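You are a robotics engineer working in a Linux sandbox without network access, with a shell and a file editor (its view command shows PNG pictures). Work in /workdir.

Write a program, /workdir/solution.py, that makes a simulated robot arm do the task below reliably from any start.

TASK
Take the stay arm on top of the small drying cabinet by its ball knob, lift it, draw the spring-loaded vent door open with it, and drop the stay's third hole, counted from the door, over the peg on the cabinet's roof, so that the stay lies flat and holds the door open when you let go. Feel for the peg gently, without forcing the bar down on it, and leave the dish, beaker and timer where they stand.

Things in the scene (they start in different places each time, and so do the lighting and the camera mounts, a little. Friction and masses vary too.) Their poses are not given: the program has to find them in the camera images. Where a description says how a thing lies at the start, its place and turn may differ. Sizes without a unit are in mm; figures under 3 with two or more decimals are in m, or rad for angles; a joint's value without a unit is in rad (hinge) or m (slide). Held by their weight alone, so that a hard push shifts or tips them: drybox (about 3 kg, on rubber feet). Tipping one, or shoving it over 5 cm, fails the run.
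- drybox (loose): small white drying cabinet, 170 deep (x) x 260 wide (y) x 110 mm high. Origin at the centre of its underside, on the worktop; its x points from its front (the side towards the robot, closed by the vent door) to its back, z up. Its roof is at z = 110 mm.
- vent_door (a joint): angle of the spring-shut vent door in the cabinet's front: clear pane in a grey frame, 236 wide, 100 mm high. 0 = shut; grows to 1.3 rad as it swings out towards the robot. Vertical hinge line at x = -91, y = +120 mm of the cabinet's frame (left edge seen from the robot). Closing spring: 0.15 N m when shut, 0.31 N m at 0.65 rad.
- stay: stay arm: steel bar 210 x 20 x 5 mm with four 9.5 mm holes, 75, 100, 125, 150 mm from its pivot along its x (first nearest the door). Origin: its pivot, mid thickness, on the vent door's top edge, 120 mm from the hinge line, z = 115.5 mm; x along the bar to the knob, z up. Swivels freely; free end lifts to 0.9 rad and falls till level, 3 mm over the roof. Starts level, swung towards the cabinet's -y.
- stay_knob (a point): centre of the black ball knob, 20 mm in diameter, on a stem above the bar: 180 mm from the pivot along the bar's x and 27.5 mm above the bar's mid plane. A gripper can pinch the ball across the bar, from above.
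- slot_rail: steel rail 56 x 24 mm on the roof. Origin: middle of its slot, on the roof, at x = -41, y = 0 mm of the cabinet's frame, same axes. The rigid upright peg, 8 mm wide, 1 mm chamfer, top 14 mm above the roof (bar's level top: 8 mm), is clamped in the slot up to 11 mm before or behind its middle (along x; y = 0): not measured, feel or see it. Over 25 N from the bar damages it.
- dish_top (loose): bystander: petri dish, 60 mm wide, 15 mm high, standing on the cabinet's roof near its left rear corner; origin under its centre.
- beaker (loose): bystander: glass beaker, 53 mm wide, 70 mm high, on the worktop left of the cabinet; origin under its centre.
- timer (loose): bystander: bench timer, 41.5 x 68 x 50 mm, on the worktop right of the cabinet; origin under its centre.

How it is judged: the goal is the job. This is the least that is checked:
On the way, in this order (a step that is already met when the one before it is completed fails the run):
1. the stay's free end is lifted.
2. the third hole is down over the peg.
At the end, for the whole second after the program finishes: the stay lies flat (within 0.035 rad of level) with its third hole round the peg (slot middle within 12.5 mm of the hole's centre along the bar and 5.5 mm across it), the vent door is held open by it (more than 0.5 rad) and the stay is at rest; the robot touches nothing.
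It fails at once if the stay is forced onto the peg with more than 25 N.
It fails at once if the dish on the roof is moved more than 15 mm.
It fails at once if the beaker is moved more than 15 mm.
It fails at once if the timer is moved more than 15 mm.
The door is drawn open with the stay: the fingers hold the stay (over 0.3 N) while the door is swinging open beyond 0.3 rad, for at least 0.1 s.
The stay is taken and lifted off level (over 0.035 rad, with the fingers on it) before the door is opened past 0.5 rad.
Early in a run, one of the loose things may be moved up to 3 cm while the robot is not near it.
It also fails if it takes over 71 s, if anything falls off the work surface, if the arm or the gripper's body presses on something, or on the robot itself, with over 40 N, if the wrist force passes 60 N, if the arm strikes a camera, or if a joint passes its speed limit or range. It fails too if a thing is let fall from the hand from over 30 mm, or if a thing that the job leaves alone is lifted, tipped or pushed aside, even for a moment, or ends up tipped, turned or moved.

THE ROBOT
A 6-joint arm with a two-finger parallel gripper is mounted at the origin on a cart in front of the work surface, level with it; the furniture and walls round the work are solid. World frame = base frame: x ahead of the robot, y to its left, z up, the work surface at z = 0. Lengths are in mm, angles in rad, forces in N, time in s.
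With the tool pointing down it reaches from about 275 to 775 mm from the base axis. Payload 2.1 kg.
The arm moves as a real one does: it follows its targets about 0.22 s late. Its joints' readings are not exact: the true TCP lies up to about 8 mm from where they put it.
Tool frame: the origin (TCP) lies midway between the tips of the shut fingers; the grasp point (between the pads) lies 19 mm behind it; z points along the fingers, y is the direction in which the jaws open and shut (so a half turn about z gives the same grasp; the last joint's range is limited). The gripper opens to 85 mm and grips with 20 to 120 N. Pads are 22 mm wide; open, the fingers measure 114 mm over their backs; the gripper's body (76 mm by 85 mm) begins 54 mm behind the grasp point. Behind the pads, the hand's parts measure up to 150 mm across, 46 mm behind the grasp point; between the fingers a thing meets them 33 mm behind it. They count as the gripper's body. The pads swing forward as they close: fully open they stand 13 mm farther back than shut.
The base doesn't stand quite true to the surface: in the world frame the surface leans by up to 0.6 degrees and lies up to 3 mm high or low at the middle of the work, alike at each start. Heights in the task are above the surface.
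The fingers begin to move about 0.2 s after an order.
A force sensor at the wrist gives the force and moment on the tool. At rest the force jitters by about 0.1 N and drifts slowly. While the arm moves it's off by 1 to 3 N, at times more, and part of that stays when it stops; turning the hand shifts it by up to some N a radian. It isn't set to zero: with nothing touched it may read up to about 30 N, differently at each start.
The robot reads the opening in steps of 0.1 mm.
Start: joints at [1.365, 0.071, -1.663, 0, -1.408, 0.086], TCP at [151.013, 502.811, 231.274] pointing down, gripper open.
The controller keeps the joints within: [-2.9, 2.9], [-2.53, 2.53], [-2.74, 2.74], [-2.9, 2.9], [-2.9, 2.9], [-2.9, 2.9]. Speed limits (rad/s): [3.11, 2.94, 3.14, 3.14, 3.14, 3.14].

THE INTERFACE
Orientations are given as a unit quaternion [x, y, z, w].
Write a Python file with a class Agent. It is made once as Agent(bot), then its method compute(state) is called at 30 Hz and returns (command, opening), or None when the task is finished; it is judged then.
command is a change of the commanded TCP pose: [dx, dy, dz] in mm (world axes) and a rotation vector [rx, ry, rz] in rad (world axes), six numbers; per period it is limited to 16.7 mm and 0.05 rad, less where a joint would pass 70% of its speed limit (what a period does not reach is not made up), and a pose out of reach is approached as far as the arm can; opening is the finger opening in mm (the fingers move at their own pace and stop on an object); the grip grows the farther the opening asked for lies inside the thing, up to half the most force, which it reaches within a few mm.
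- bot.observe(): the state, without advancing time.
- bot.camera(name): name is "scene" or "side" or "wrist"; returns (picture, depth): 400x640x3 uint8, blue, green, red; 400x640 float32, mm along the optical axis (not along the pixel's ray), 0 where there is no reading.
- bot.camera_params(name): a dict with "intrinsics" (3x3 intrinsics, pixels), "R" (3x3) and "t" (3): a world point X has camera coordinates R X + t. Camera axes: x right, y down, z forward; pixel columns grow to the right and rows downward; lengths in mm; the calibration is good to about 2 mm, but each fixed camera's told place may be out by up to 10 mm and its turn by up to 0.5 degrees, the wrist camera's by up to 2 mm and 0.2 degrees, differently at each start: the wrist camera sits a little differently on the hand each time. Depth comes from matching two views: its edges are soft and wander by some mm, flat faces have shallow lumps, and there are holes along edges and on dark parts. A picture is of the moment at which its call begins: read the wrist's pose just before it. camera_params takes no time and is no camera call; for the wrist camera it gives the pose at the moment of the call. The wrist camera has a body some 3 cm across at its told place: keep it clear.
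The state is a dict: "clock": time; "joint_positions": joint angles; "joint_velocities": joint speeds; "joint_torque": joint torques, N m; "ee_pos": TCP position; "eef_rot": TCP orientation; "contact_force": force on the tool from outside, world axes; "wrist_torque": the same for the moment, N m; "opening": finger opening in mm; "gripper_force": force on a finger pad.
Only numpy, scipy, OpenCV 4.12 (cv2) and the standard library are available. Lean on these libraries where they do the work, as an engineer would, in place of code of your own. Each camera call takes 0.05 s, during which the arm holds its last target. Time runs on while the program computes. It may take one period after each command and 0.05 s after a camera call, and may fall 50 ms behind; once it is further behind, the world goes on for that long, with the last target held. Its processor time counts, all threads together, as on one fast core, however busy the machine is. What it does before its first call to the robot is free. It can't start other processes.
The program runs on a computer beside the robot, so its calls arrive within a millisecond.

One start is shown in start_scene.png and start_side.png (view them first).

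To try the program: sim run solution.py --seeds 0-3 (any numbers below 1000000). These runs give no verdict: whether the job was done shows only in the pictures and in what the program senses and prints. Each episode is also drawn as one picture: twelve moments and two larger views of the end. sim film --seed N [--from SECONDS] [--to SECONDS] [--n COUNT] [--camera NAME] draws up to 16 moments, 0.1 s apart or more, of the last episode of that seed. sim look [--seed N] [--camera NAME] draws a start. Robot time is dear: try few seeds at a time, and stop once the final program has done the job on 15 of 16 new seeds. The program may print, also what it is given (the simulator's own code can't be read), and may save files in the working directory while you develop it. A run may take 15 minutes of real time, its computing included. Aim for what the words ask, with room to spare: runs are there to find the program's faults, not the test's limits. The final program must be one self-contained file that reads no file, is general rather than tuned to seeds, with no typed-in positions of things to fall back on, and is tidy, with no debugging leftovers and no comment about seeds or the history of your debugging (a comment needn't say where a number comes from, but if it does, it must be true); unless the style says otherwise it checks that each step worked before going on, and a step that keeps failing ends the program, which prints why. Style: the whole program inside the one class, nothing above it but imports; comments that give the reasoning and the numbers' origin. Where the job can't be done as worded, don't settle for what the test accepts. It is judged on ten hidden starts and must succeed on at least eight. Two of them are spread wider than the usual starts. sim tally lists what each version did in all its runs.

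```bash
cd /workdir; ls -la; sim --help; nproc; python3 -V
```

View /workdir/start_scene.png

View /workdir/start_side.png

```text
total 752
drwxr-xr-x  3 agent agent   4096 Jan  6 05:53 .
drwxr-xr-x 23 root  root    4096 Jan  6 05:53 ..
drwxr-xr-x  2 agent agent   4096 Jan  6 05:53 pics
-rw-r--r--  1 agent agent 415927 Jan  1  1970 start_scene.png
-rw-r--r--  1 agent agent 339122 Jan  1  1970 start_side.png
usage: sim [-h] {run,look,film,tally} ...

positional arguments:
  {run,look,film,tally}

options:
  -h, --help            show this help message and exit
4
Python 3.13.15
```

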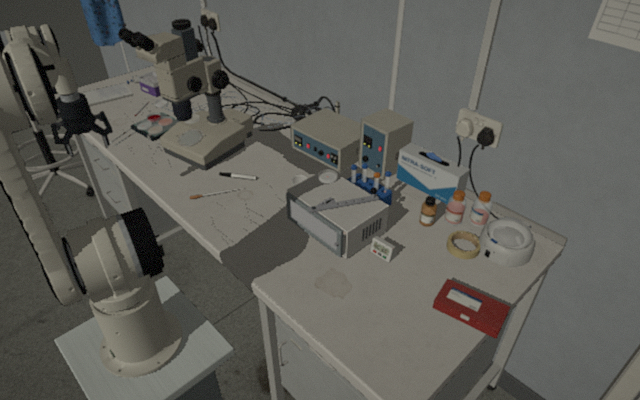

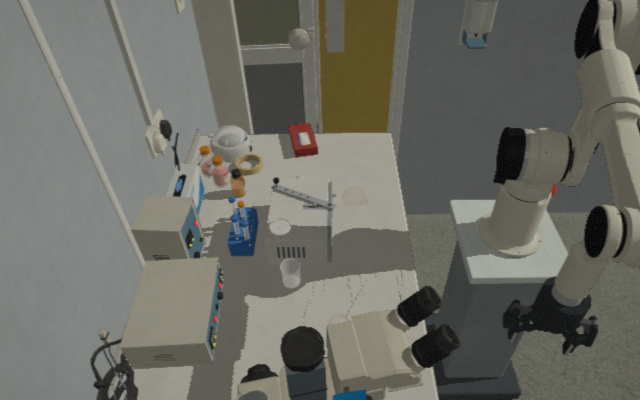

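```bash
cd /workdir; sim run --help; sim look --help; sim film --help; sim tally; ls pics
cat > probe.py <<'E'
import numpy as np, cv2, pickle
class Agent:
    def __init__(s,bot):
        s.bot=bot
    def compute(s,st):
        d={'st':st}
        for n in ['scene','side','wrist']:
            d[n]=(s.bot.camera_params(n),)+tuple(s.bot.camera(n))
            print(n,d[n][0])
        print(st)
        import time,os
        k=len([f for f in os.listdir('.') if f.startswith('p0_')])
        pickle.dump(d,open(f'p0_{k}.pkl','wb'))
        return None
E
sim run probe.py --seeds 0-3; ls
```

```text
usage: sim run [-h] [--seeds SEEDS] [--film] program

positional arguments:
  program

options:
  -h, --help     show this help message and exit
  --seeds SEEDS
  --film
usage: sim look [-h] [--seed SEED] [--camera CAMERA]

options:
  -h, --help       show this help message and exit
  --seed SEED
  --camera CAMERA
usage: sim film [-h] [--seed SEED] [--from START] [--to STOP] [--n N]
                [--camera CAMERA]

options:
  -h, --help       show this help message and exit
  --seed SEED
  --from START
  --to STOP
  --n N
  --camera CAMERA
no runs yet
seed 0: ran (1.45 s)
  peaks (forces smoothed over 0.04 s; joint_speed as a share of its limit): {'wrist_N': 0.04, 'joint_speed': 0.0}
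  printed:
    scene {'intrinsics': array([[455.94853312,   0.        , 320.99507859],
           [  0.        , 455.94853312, 199.8842786 ],
           [  0.        ,   0.        ,   1.        ]]), 'R': array([[ 0.7070519 , -0.70674477, -0.02427863],
           [-0.46513289, -0.43892592, -0.76876227],
           [ 0.53266219,  0.55484761, -0.63907364]]), 't': array([-404.513686  ,  320.94441798, 1099.84198968])}
    side {'intrinsics': array([[459.71046086,   0.        , 326.80904224],
           [  0.        , 459.71046086, 202.46433093],
           [  0.        ,   0.        ,   1.        ]]), 'R': array([[-9.99830905e-01, -1.35077383e-02, -1.24781107e-02],
           [ 1.60011746e-04,  6.72140707e-01, -7.40423423e-01],
           [ 1.83884920e-02, -7.40300217e-01, -6.72024889e-01]]), 't': array([ 550.00668104,   96.29709703, 1363.70365443])}
    wrist {'intrinsics': array([[370.40730792,   0.        , 322.03919139],
           [  0.        , 370.40730792, 203.76456346],
           [  0.        ,   0.        ,   1.        ]]), 'R': array([[ 0.95750897, -0.28840173, -0.0010067 ],
           [-0.27392396, -0.91052303,  0.309699  ],
           [-0.09023435, -0.29626381, -0.95083412]]), 't': array([-22.19437895, 458.97720699, 541.07918666])}
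    {'clock': 0.0, 'joint_positions': array([ 1.36549075e+00,  7.09488354e-02, -1.66332414e+00,  7.14466049e-05,
           -1.40770470e+00,  8.64835972e-02]), 'joint_velocities': array([ 0.00045102, -0.00024131, -0.00060618, -0.00123829, -0.00156073,
            0.00034107]), 'joint_torque': array([ 1.72394517e-01, -2.43845884e+01,  2.39192778e+01, -8.05762495e-01,
           -2.91609085e-02,  1.16034379e-02]), 'ee_pos': array([150.98851831, 502.78218736, 231.07577236]), 'eef_rot': array([ 8.02395570e-01,  5.96792519e-01, -1.67371169e-04,  1.01445207e-04]), 'contact_force': array([ 2.4631712 ,  4.49438095, -7.51278863]), 'wrist_torque': array([ 0.11787697, -0.14621495, -0.0474485 ]), 'gripper_force': 0.0, 'opening': 85.43599999999999}
seed 1: ran (1.45 s)
  peaks (forces smoothed over 0.04 s; joint_speed as a share of its limit): {'wrist_N': 0.04, 'joint_speed': 0.0}
  printed:
    scene {'intrinsics': array([[455.94853312,   0.        , 320.99507859],
           [  0.        , 455.94853312, 199.8842786 ],
           [  0.        ,   0.        ,   1.        ]]), 'R': array([[ 0.71550852, -0.69860327,  0.0010165 ],
           [-0.44197115, -0.45379214, -0.77377916],
           [ 0.54102593,  0.55319632, -0.63345464]]), 't': array([-420.01670979,  333.87799434, 1073.39038789])}
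    side {'intrinsics': array([[459.71046086,   0.        , 326.80904224],
           [  0.        , 459.71046086, 202.46433093],
           [  0.        ,   0.        ,   1.        ]]), 'R': array([[-0.9999327 ,  0.00525931, -0.01034075],
           [ 0.01116051,  0.67945809, -0.73362943],
           [ 0.00316772, -0.73369547, -0.67947106]]), 't': array([ 547.8362981 ,   90.93025753, 1392.2846011 ])}
    wrist {'intrinsics': array([[370.40730792,   0.        , 322.03919139],
           [  0.        , 370.40730792, 203.76456346],
           [  0.        ,   0.        ,   1.        ]]), 'R': array([[ 0.95750897, -0.28840173, -0.0010067 ],
           [-0.27392396, -0.91052303,  0.309699  ],
           [-0.09023435, -0.29626381, -0.95083412]]), 't': array([-22.1916534 , 458.97763207, 541.07863815])}
    {'clock': 0.0, 'joint_positions': array([ 1.36549842e+00,  7.09558611e-02, -1.66333484e+00,  6.38157391e-05,
           -1.40770254e+00,  8.65038747e-02]), 'joint_velocities': array([-0.00020007,  0.00021766, -0.00046731, -0.00088562,  0.00025103,
            0.00116259]), 'joint_torque': array([ 1.78676156e-01, -2.44225735e+01,  2.39336147e+01, -8.01460647e-01,
            2.84892486e-03,  2.69917349e-02]), 'ee_pos': array([150.98623348, 502.77894305, 231.06717522]), 'eef_rot': array([ 8.02398962e-01,  5.96787956e-01, -1.70685303e-04,  1.09425076e-04]), 'contact_force': array([ 0.60302758, -4.45562294, -1.94188786]), 'wrist_torque': array([-0.0375428 ,  0.02322942, -0.04423305]), 'gripper_force': 0.0, 'opening': 85.43599999999999}
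seed 2: ran (1.45 s)
  peaks (forces smoothed over 0.04 s; joint_speed as a share of its limit): {'wrist_N': 0.04, 'joint_speed': 0.0}
  printed:
    scene {'intrinsics': array([[455.94853312,   0.        , 320.99507859],
           [  0.        , 455.94853312, 199.8842786 ],
           [  0.        ,   0.        ,   1.        ]]), 'R': array([[ 0.71927083, -0.69471063,  0.00515973],
           [-0.4414584 , -0.46277486, -0.76873527],
           [ 0.53643635,  0.55065105, -0.63954629]]), 't': array([-414.94457261,  308.71534246, 1102.21274853])}
    side {'intrinsics': array([[459.71046086,   0.        , 326.80904224],
           [  0.        , 459.71046086, 202.46433093],
           [  0.        ,   0.        ,   1.        ]]), 'R': array([[-0.99960526, -0.00772859, -0.02701092],
           [ 0.01431432,  0.68717025, -0.72635539],
           [ 0.0241748 , -0.72645531, -0.68678836]]), 't': array([ 583.13851303,   73.09819929, 1376.52065272])}
    wrist {'intrinsics': array([[370.40730792,   0.        , 322.03919139],
           [  0.        , 370.40730792, 203.76456346],
           [  0.        ,   0.        ,   1.        ]]), 'R': array([[ 0.95750897, -0.28840173, -0.0010067 ],
           [-0.27392396, -0.91052303,  0.309699  ],
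           [-0.09023435, -0.29626381, -0.95083412]]), 't': array([-22.18931679, 458.97715039, 541.07815958])}
    {'clock': 0.0, 'joint_positions': array([ 1.36550874e+00,  7.09561235e-02, -1.66332990e+00,  7.07317106e-05,
           -1.40771088e+00,  8.65100251e-02]), 'joint_velocities': array([-0.00031748, -0.00037018,  0.00093542, -0.00050673, -0.00020518,
           -0.00035123]), 'joint_torque': array([ 1.72498579e-01, -2.44481074e+01,  2.39181458e+01, -8.06339965e-01,
           -2.65324717e-02, -2.08495020e-02]), 'ee_pos': array([150.97872816, 502.78019365, 231.06912821]), 'eef_rot': array([ 8.02398053e-01,  5.96789177e-01, -1.74322795e-04,  1.08093923e-04]), 'contact_force': array([-0.18630915, -1.55727855, -6.49277942]), 'wrist_torque': array([ 0.04959836,  0.09233647, -0.02170037]), 'gripper_force': 0.0, 'opening': 85.43599999999999}
seed 3: ran (1.45 s)
  peaks (forces smoothed over 0.04 s; joint_speed as a share of its limit): {'wrist_N': 0.04, 'joint_speed': 0.0}
  printed:
    scene {'intrinsics': array([[455.94853312,   0.        , 320.99507859],
           [  0.        , 455.94853312, 199.8842786 ],
           [  0.        ,   0.        ,   1.        ]]), 'R': array([[ 0.74076125, -0.67119952,  0.02764008],
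           [-0.41201673, -0.48644506, -0.77046312],
           [ 0.53057986,  0.55934104, -0.63688508]]), 't': array([-414.82453285,  311.28011425, 1095.47283846])}
    side {'intrinsics': array([[459.71046086,   0.        , 326.80904224],
           [  0.        , 459.71046086, 202.46433093],
           [  0.        ,   0.        ,   1.        ]]), 'R': array([[-0.99853079, -0.05270992,  0.01256682],
           [-0.04530006,  0.68474197, -0.72737634],
           [ 0.02973492, -0.72687695, -0.6861237 ]]), 't': array([ 561.02800187,  106.51254603, 1371.54690675])}
    wrist {'intrinsics': array([[370.40730792,   0.        , 322.03919139],
           [  0.        , 370.40730792, 203.76456346],
           [  0.        ,   0.        ,   1.        ]]), 'R': array([[ 0.95750897, -0.28840173, -0.0010067 ],
           [-0.27392396, -0.91052303,  0.309699  ],
           [-0.09023435, -0.29626381, -0.95083412]]), 't': array([-22.19298684, 458.9779206 , 541.07891337])}
    {'clock': 0.0, 'joint_positions': array([ 1.36550130e+00,  7.09547442e-02, -1.66333756e+00,  6.98605007e-05,
           -1.40769222e+00,  8.64998353e-02]), 'joint_velocities': array([-0.00047253,  0.00052211,  0.00043973, -0.00031931, -0.00096167,
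           -0.00013013]), 'joint_torque': array([ 1.48254009e-01, -2.44910070e+01,  2.39116198e+01, -7.73841634e-01,
           -1.28631676e-02, -4.13751724e-03]), 'ee_pos': array([150.98335359, 502.78196788, 231.06607709]), 'eef_rot': array([ 8.02397190e-01,  5.96790340e-01, -1.69408893e-04,  1.04304105e-04]), 'contact_force': array([2.17336129, 0.10859679, 0.43214703]), 'wrist_torque': array([-0.0057665 , -0.02808883, -0.00716177]), 'gripper_force': 0.0, 'opening': 85.43599999999999}
4 run
p0_0.pkl
p0_1.pkl
p0_2.pkl
p0_3.pkl
pics
probe.py
start_scene.png
start_side.png
```

```bash
cd /workdir; cat > v.py <<'E'
import numpy as np,cv2,pickle
def cloud(p,dep):
    K=p['intrinsics'];v,u=np.indices(dep.shape)
    c=np.stack([(u-K[0,2])/K[0,0]*dep,(v-K[1,2])/K[1,1]*dep,dep],-1)
    return (c-p['t'])@p['R']
if __name__=='__main__':
  rows=[]
  for k in range(4):
    d=pickle.load(open(f'p0_{k}.pkl','rb'));r=[]
    for n in ['scene','side']:
        p,im,dep=d[n];X=cloud(p,dep);m=dep>0
        if k==0:print(n,-p['R'].T@p['t'])
        P=X[m];C=im[m];o=np.argsort(P[:,2]);P=P[o];C=C[o]
        H=np.zeros((400,300,3),np.uint8);G=H.copy()
        i=((700-P[:,1])/3).astype(int);j=((P[:,0]-100)/3).astype(int);ok=(i>=0)&(i<400)&(j>=0)&(j<300)&(P[:,2]>-30)
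        H[i[ok],j[ok]]=C[ok]
        G[i[ok],j[ok]]=cv2.applyColorMap(np.clip((P[ok,2]+30)*255/450,0,255).astype(np.uint8)[:,None],cv2.COLORMAP_TURBO)[:,0]
        r+=[H,G]
    rows.append(np.hstack(r))
  cv2.imwrite('a.png',np.vstack(rows))
  p=d['wrist'][0];st=d['st']
  from scipy.spatial.transform import Rotation as Ro
  R=Ro.from_quat(st['eef_rot']).as_matrix()
  print(R,R.T@(-p['R'].T@p['t']-st['ee_pos']),R.T@p['R'].T)
  cv2.imwrite('b.png',d['wrist'][1])
E
python3 v.py
```

View /workdir/a.png

View /workdir/b.png

```text
scene [-150.55027229 -755.2618104   939.78894286]
side [524.82181507 952.25425891 994.60646791]
[[ 2.87688212e-01  9.57724111e-01 -1.43308284e-04]
 [ 9.57724036e-01 -2.87688246e-01 -3.79331001e-04]
 [-4.04522554e-04 -2.81207311e-05 -9.99999918e-01]] [  78.94880324   23.05302548 -141.2741944 ] [[-7.44822022e-04 -9.50959768e-01 -3.09313701e-01]
 [ 9.99999244e-01 -4.05514496e-04 -1.16125955e-03]
 [ 9.78879920e-04 -3.09314332e-01  9.50959350e-01]]
```

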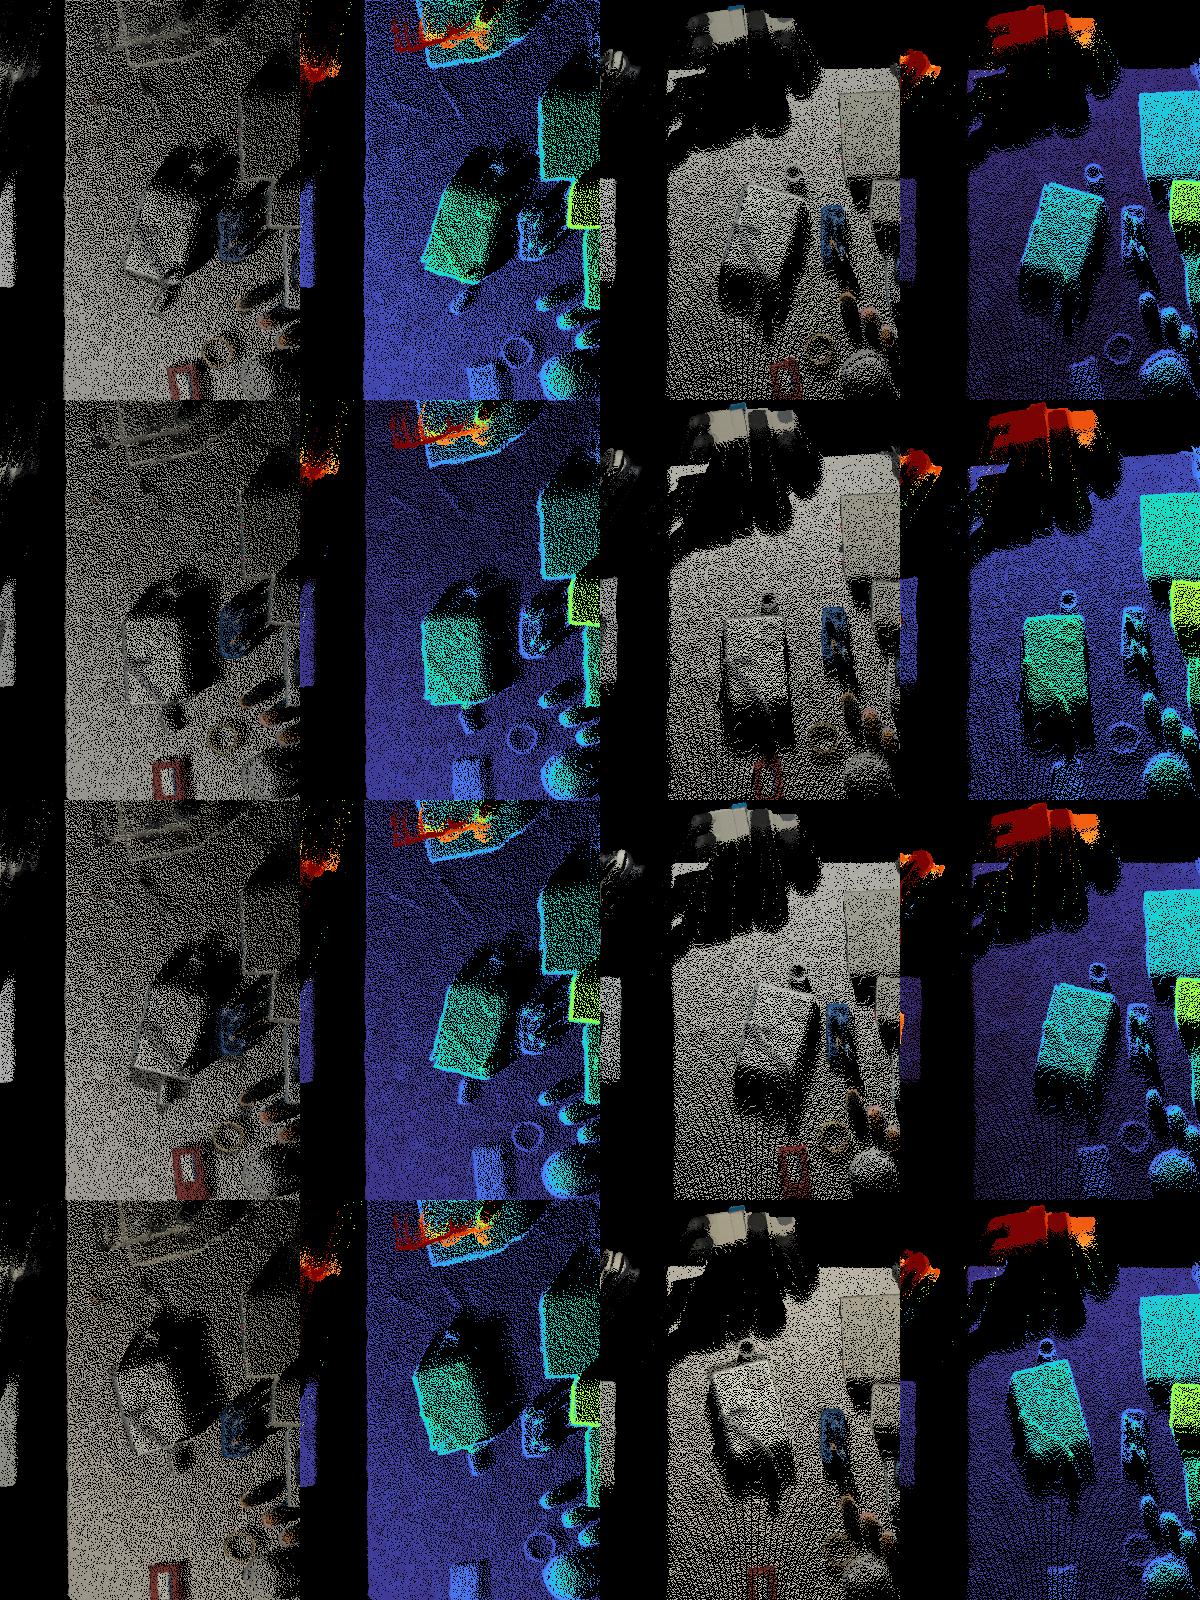

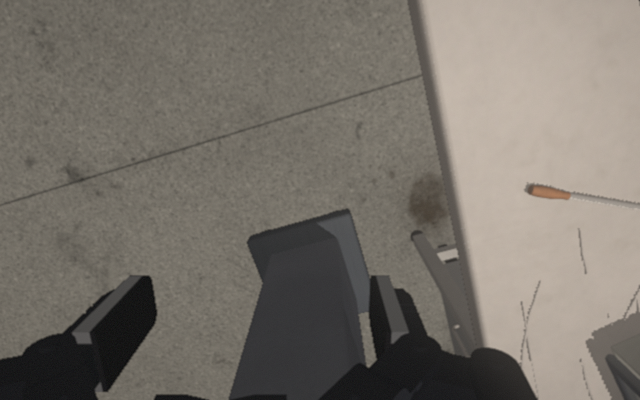

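```bash
cd /workdir; cat > probe.py <<'E'
import numpy as np, cv2, pickle, os
from scipy.spatial.transform import Rotation as Ro
class Agent:
    def __init__(s,bot):
        s.bot=bot; s.g=s.run(); s.op=85; s.d=[]
    def compute(s,st):
        s.st=st
        c=next(s.g,None)
        return None if c is None else (c,s.op)
    def cloud(s,n):
        p=s.bot.camera_params(n);im,dep=s.bot.camera(n)
        K=p['intrinsics'];v,u=np.nonzero(dep>0);z=dep[v,u]
        c=np.stack([(u-K[0,2])/K[0,0]*z,(v-K[1,2])/K[1,1]*z,z],-1)
        return (c-p['t'])@p['R']
    def move(s,p,R,T):
        p0,R0=s.p,s.R;rv=(R*R0.inv()).as_rotvec();n=int(T*30)
        for i in range(1,n+1):
            a=i/n;a=a*a*(3-2*a)
            q=p0+(p-p0)*a;Q=Ro.from_rotvec(rv*a)*R0
            c=np.r_[q-s.p,(Q*s.R.inv()).as_rotvec()];s.p,s.R=q,Q
            yield c
        for i in range(20): yield np.zeros(6)
    def down(s,az): return Ro.from_euler('z',az)*Ro.from_euler('x',np.pi)
    def run(s):
        s.p=s.st['ee_pos'].copy();s.R=Ro.from_quat(s.st['eef_rot'])
        P=np.vstack([s.cloud('scene'),s.cloud('side')])
        P=P[(abs(P[:,2]-112)<22)&(np.hypot(P[:,0],P[:,1])<775)&(P[:,0]>250)]
        G=np.zeros((400,400),np.uint8);G[(P[:,0]/5).astype(int),(P[:,1]/5+200).astype(int)]=1
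        G=cv2.morphologyEx(G,cv2.MORPH_CLOSE,np.ones((3,3)));G=cv2.morphologyEx(G,cv2.MORPH_OPEN,np.ones((9,9)))
        n,l,stt,cen=cv2.connectedComponentsWithStats(G);k=1+np.argmax(stt[1:,4])
        c=np.array([cen[k,1]*5,cen[k,0]*5-1000]);print(c,stt)
        for off,az,T in [((0,0,300),1.57,3),((0,-20,220),1.57,1.2),((-20,-20,175),1.57,1.2),((20,-60,200),2.1,1.2)]:
            yield from s.move(np.r_[c,0]+off,s.down(az),T)
            st=s.bot.observe();p=s.bot.camera_params('wrist');im,dep=s.bot.camera('wrist')
            s.d.append((st,p,im,dep));print(st['ee_pos']-s.p,st['joint_positions'],st['contact_force'])
        k=len([f for f in os.listdir('.') if f.startswith('p1_')])
        pickle.dump(s.d,open(f'p1_{k}.pkl','wb'))
E
sim run probe.py --seeds 0-3; cat > v1.py <<'E'
import sys
from v import *
d=pickle.load(open(f'p1_{sys.argv[1]}.pkl','rb'));rows=[]
for st,p,im,dep in d:
    X=cloud(p,dep);G=cv2.applyColorMap(np.clip((X[...,2]-95)*255/60,0,255).astype(np.uint8),cv2.COLORMAP_TURBO);G[dep==0]=0
    rows.append(np.hstack([im,G]))
cv2.imwrite('a.png',np.vstack(rows))
E
python3 v1.py 0
```

View /workdir/a.png

```text
seed 0: ran (10.87 s)
  peaks (forces smoothed over 0.04 s; joint_speed as a share of its limit): {'wrist_N': 0.39, 'joint_speed': 0.27}
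  printed:
    [586.14457831  -3.43614458] [[     0      0    400    400 157925]
     [   170     94     59     47   2075]]
    [-0.08338006  0.21202616  0.32344855] [ 7.17618947e-02  2.29941816e-01 -1.35021854e+00  3.19899892e-04
     -1.56118518e+00 -1.49853545e+00] [ 0.92407279  4.77966923 -7.68226234]
    [0.06529265 0.10124284 0.31024101] [ 3.73129777e-02  2.52094201e-01 -1.48351474e+00  4.80380912e-04
     -1.40577620e+00 -1.53281196e+00] [ 1.30521519  4.59382453 -7.34391965]
    [0.06110336 0.0568839  0.23013717] [ 3.85579425e-02  2.23111598e-01 -1.60859188e+00  4.86046516e-04
     -1.30978576e+00 -1.53155034e+00] [ 1.34760024  4.70004916 -7.59091548]
    [-0.00931977  0.16004941  0.2233014 ] [-2.97999069e-02  3.27927912e-01 -1.43296807e+00  4.79137694e-04
     -1.38076820e+00 -2.12976086e+00] [-0.78843891  3.79728411 -7.55776593]
seed 1: ran (10.87 s)
  peaks (forces smoothed over 0.04 s; joint_speed as a share of its limit): {'wrist_N': 0.34, 'joint_speed': 0.24}
  printed:
    [552.97807836  73.1483209 ] [[     0      0    400    400 157856]
     [   186     88     59     47   2144]]
    [-0.08022808  0.19849939  0.2898743 ] [ 2.13078650e-01  1.46645435e-01 -1.44426708e+00  3.30393139e-04
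     -1.55043431e+00 -1.35724611e+00] [ 1.23059088 -3.35312835 -2.37009071]
    [0.05744875 0.0727838  0.31070524] [ 1.77420665e-01  1.63281625e-01 -1.58507399e+00  3.76160959e-04
     -1.39300821e+00 -1.39272945e+00] [ 1.18085066 -3.61286823 -1.74200806]
    [0.05950286 0.05955156 0.24257036] [ 1.83947210e-01  1.36081442e-01 -1.70664065e+00  4.86431238e-04
     -1.29872499e+00 -1.38615441e+00] [ 1.20486771 -3.87822879 -1.82053164]
    [-0.01842778  0.1531336   0.22227951] [ 1.02133399e-01  2.24518248e-01 -1.55609703e+00  4.91832555e-04
     -1.36102643e+00 -1.99786393e+00] [ 1.74134892 -2.44708085 -1.90180881]
seed 2: ran (10.87 s)
  peaks (forces smoothed over 0.04 s; joint_speed as a share of its limit): {'wrist_N': 0.4, 'joint_speed': 0.27}
  printed:
    [612.77672658   8.12677389] [[     0      0    400    400 157886]
     [   173    100     57     47   2114]]
    [-0.07957712  0.20728005  0.34563824] [ 8.74887181e-02  3.10055241e-01 -1.25541490e+00  3.29299973e-04
     -1.57585814e+00 -1.48279151e+00] [-0.07962743 -1.53074297 -6.2715111 ]
    [0.06536613 0.10600967 0.30913902] [ 5.45796404e-02  3.27937882e-01 -1.39262066e+00  4.94967959e-04
     -1.42084233e+00 -1.51555627e+00] [-0.23825922 -1.59670341 -6.28182216]
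    [0.07153451 0.05740504 0.2350014 ] [ 5.63439941e-02  2.96766187e-01 -1.52151974e+00  5.01464244e-04
     -1.32319896e+00 -1.51376781e+00] [-0.42454757 -1.28598335 -6.29748562]
    [0.00385869 0.16517139 0.23438287] [-1.03151466e-02  4.01672120e-01 -1.34086698e+00  5.08002393e-04
     -1.39912427e+00 -2.11027519e+00] [-0.33306766 -1.11026263 -6.47172234]
seed 3: ran (10.87 s)
  peaks (forces smoothed over 0.04 s; joint_speed as a share of its limit): {'wrist_N': 0.42, 'joint_speed': 0.31}
  printed:
    [561.57465194 -83.5837734 ] [[     0      0    400    400 157917]
     [   155     93     57     41   2083]]
    [-0.0558545   0.2448514   0.34625264] [-6.75797140e-02  1.75698465e-01 -1.41190487e+00  3.39444951e-04
     -1.55375601e+00 -1.63791745e+00] [ 1.85719779  0.0915838  -0.02774233]
    [0.07144081 0.0938821  0.31148676] [-1.03018964e-01  2.07617260e-01 -1.53503394e+00  4.91990408e-04
     -1.39880545e+00 -1.67315076e+00] [ 2.07248019  0.22232678 -0.08945414]
    [0.07152943 0.05344748 0.24786446] [-1.06819625e-01  1.80460502e-01 -1.65727765e+00  4.75446605e-04
     -1.30380447e+00 -1.67694954e+00] [ 1.83157282 -0.21194428  0.11063245]
    [0.01129276 0.1438335  0.24126403] [-1.66304101e-01  2.98146647e-01 -1.46911873e+00  4.85623169e-04
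     -1.37443405e+00 -2.26625396e+00] [ 1.20056634  0.2082188  -0.11205469]
seed 0 drawn, picture: /workdir/pics/film_8_0.png
seed 1 drawn, picture: /workdir/pics/film_8_1.png
seed 2 drawn, picture: /workdir/pics/film_8_2.png
seed 3 drawn, picture: /workdir/pics/film_8_3.png
4 run
```

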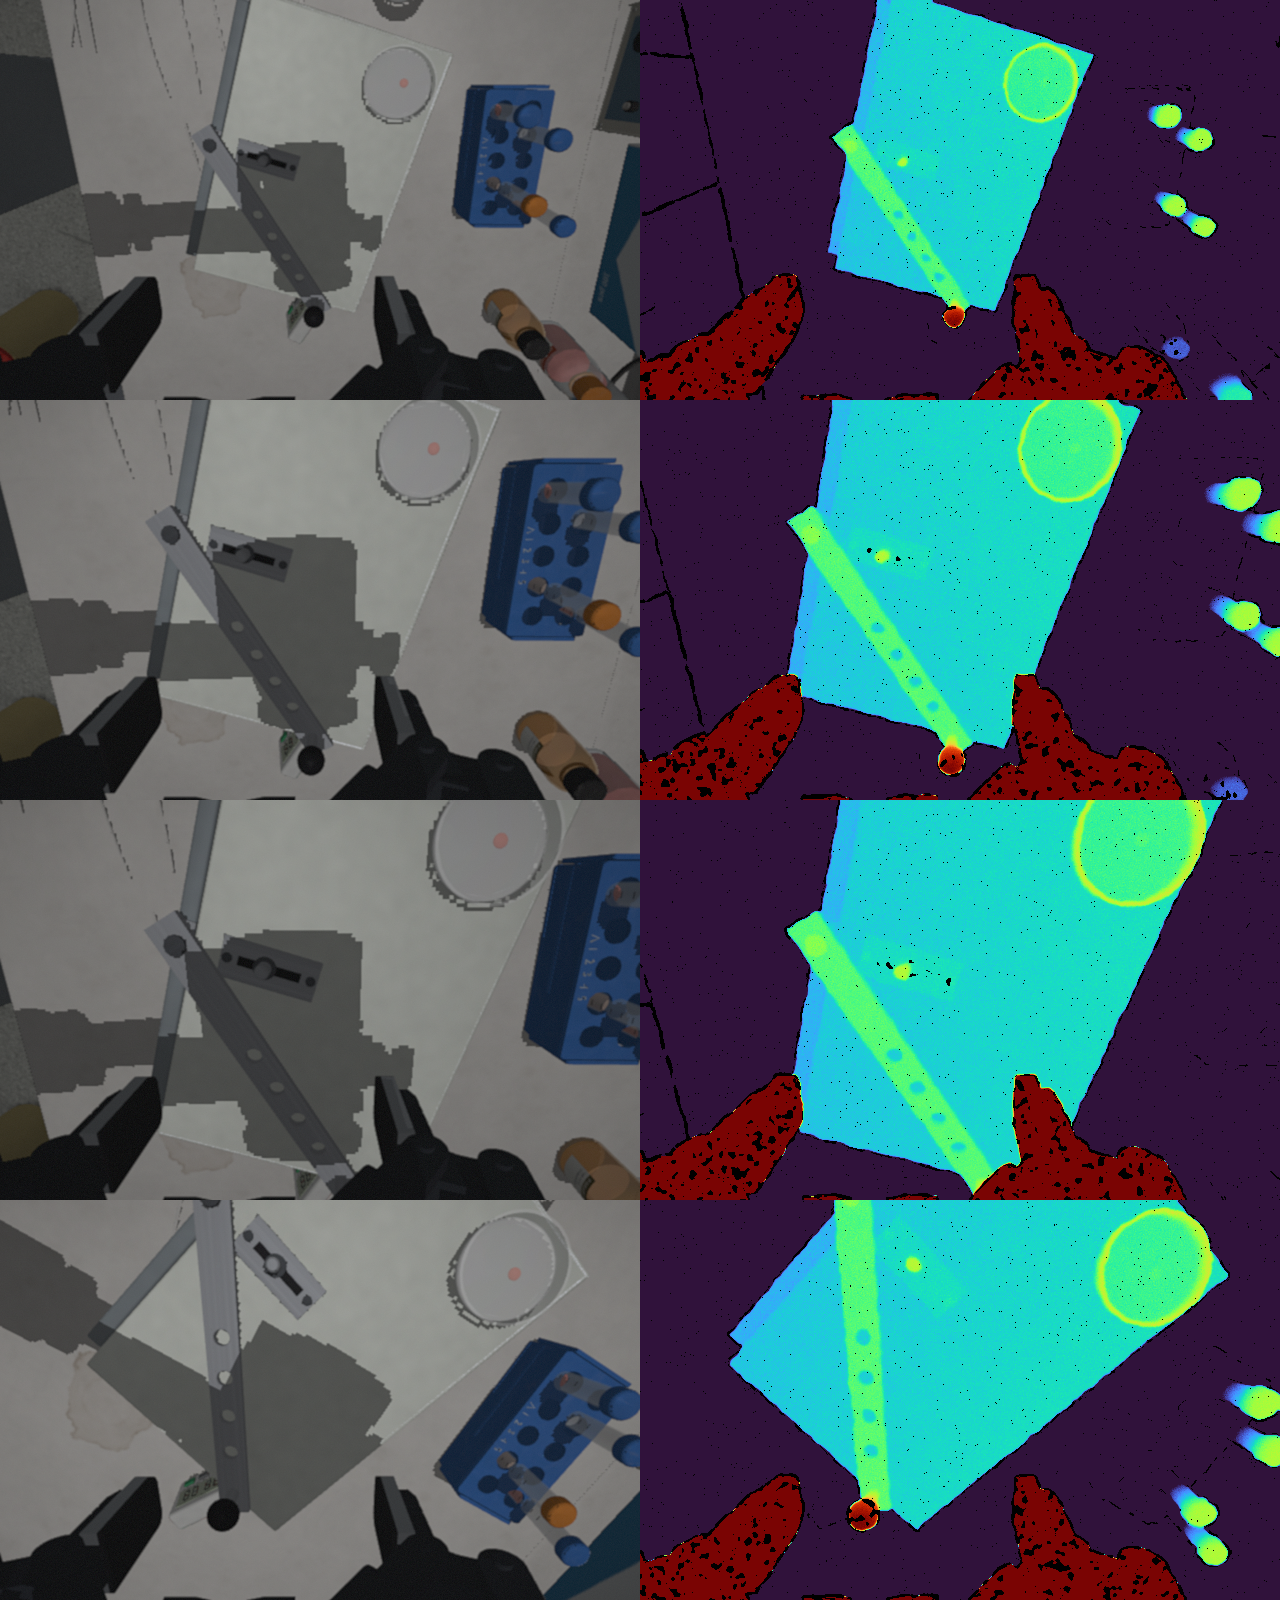

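```bash
cd /workdir; cat > v2.py <<'E'
import sys
from v import *
def plane(X,m,z0):
    P=X[m&(abs(X[...,2]-z0)<8)][::5];c=P.mean(0);k=np.ones(len(P),bool)
    for t in [4,2,1.2,1]:
        A=np.c_[P[:,:2]-c[:2],np.ones(len(P))];w=np.linalg.lstsq(A[k],P[k,2],rcond=None)[0];r=P[:,2]-A@w;k=abs(r)<t
    return c,w,r[k].std()
rows=[]
for s in range(4):
  d=pickle.load(open(f'p1_{s}.pkl','rb'));r=[];pg=None
  for st,p,im,dep in d:
    X=cloud(p,dep);c,w,sd=plane(X,dep>0,110);h=X[...,2]-((X[...,:2]-c[:2])@w[:2]+w[2])
    m=((h>10.5)&(h<17)&(dep>0)).astype(np.uint8)
    n,l,stt,cen=cv2.connectedComponentsWithStats(m)
    print(s,np.round(w,4),round(sd,2),[(stt[k,4],X[l==k].mean(0).round(1).tolist(),np.percentile(h[l==k],80).round(1)) for k in range(1,n) if 20<stt[k,4]<400 and 490<X[l==k].mean(0)[0]<600 and abs(stt[k,2]-stt[k,3])<4])
    ks=[k for k in range(1,n) if 20<stt[k,4]<400 and 490<X[l==k].mean(0)[0]<600 and abs(stt[k,2]-stt[k,3])<4]
    if ks:
        u,v=cen[ks[0]].astype(int)
        a=cv2.getRectSubPix(im,(60,50),(int(u),int(v)));b=cv2.getRectSubPix(h.astype(np.float32),(60,50),(int(u),int(v)))
        b=cv2.applyColorMap(np.clip((b+2)*14,0,255).astype(np.uint8),cv2.COLORMAP_TURBO)
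        r.append(cv2.resize(np.vstack([cv2.convertScaleAbs(a,alpha=1.8),b]),None,fx=4,fy=4,interpolation=cv2.INTER_NEAREST))
    else: r.append(np.zeros((400,240,3),np.uint8))
  rows.append(np.hstack(r))
cv2.imwrite('a.png',np.vstack(rows))
E
python3 v2.py
```

View /workdir/a.png

```text
0 [1.450000e-02 3.300000e-03 1.129156e+02] 0.52 [(np.int32(98), [512.2, 24.9, 123.0], np.float64(11.8)), (np.int32(51), [557.0, 11.3, 125.3], np.float64(14.1))]
0 [1.470000e-02 2.400000e-03 1.130034e+02] 0.5 [(np.int32(182), [512.1, 24.7, 123.0], np.float64(11.6)), (np.int32(111), [557.3, 11.2, 125.5], np.float64(14.3))]
0 [1.430000e-02 2.400000e-03 1.129507e+02] 0.49 [(np.int32(252), [512.1, 25.0, 123.0], np.float64(11.6)), (np.int32(164), [557.3, 11.4, 125.5], np.float64(14.0)), (np.int32(39), [599.5, -128.5, 125.3], np.float64(13.5))]
0 [1.470000e-02 9.000000e-04 1.130335e+02] 0.5 [(np.int32(149), [557.9, 11.4, 125.7], np.float64(14.3))]
1 [1.460000e-02 1.100000e-03 1.134974e+02] 0.52 [(np.int32(55), [535.1, -82.5, 125.5], np.float64(13.6))]
1 [1.650000e-02 1.100000e-03 1.133261e+02] 0.5 [(np.int32(100), [534.9, -84.1, 126.0], np.float64(14.2))]
1 [1.610000e-02 7.000000e-04 1.132705e+02] 0.49 [(np.int32(147), [534.5, -83.8, 125.9], np.float64(14.1))]
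1 [ 1.640000e-02 -5.000000e-04  1.134436e+02] 0.5 [(np.int32(154), [534.6, -84.4, 126.1], np.float64(14.3))]
2 [1.710000e-02 4.300000e-03 1.126852e+02] 0.52 [(np.int32(76), [532.7, 16.6, 122.3], np.float64(11.7)), (np.int32(42), [590.0, 2.0, 124.9], np.float64(13.7))]
2 [1.930000e-02 3.400000e-03 1.126412e+02] 0.5 [(np.int32(144), [532.6, 16.5, 122.2], np.float64(11.5)), (np.int32(91), [589.9, 2.0, 125.0], np.float64(13.9))]
2 [1.930000e-02 3.400000e-03 1.126597e+02] 0.49 [(np.int32(241), [532.2, 16.1, 122.2], np.float64(11.6)), (np.int32(153), [589.6, 1.6, 125.5], np.float64(14.3))]
2 [1.880000e-02 3.600000e-03 1.126722e+02] 0.5 [(np.int32(269), [533.2, 16.3, 122.4], np.float64(11.7)), (np.int32(143), [590.3, 2.2, 125.2], np.float64(14.0))]
3 [1.600000e-02 5.000000e-03 1.126266e+02] 0.51 [(np.int32(56), [524.2, 72.0, 124.7], np.float64(13.7))]
3 [1.570000e-02 4.000000e-03 1.125466e+02] 0.5 [(np.int32(122), [524.6, 71.6, 125.1], np.float64(14.1))]
3 [1.590000e-02 4.200000e-03 1.124614e+02] 0.5 [(np.int32(139), [523.9, 71.4, 125.2], np.float64(14.3))]
3 [1.600000e-02 2.600000e-03 1.127039e+02] 0.5 [(np.int32(148), [525.1, 70.3, 125.3], np.float64(14.2))]
```

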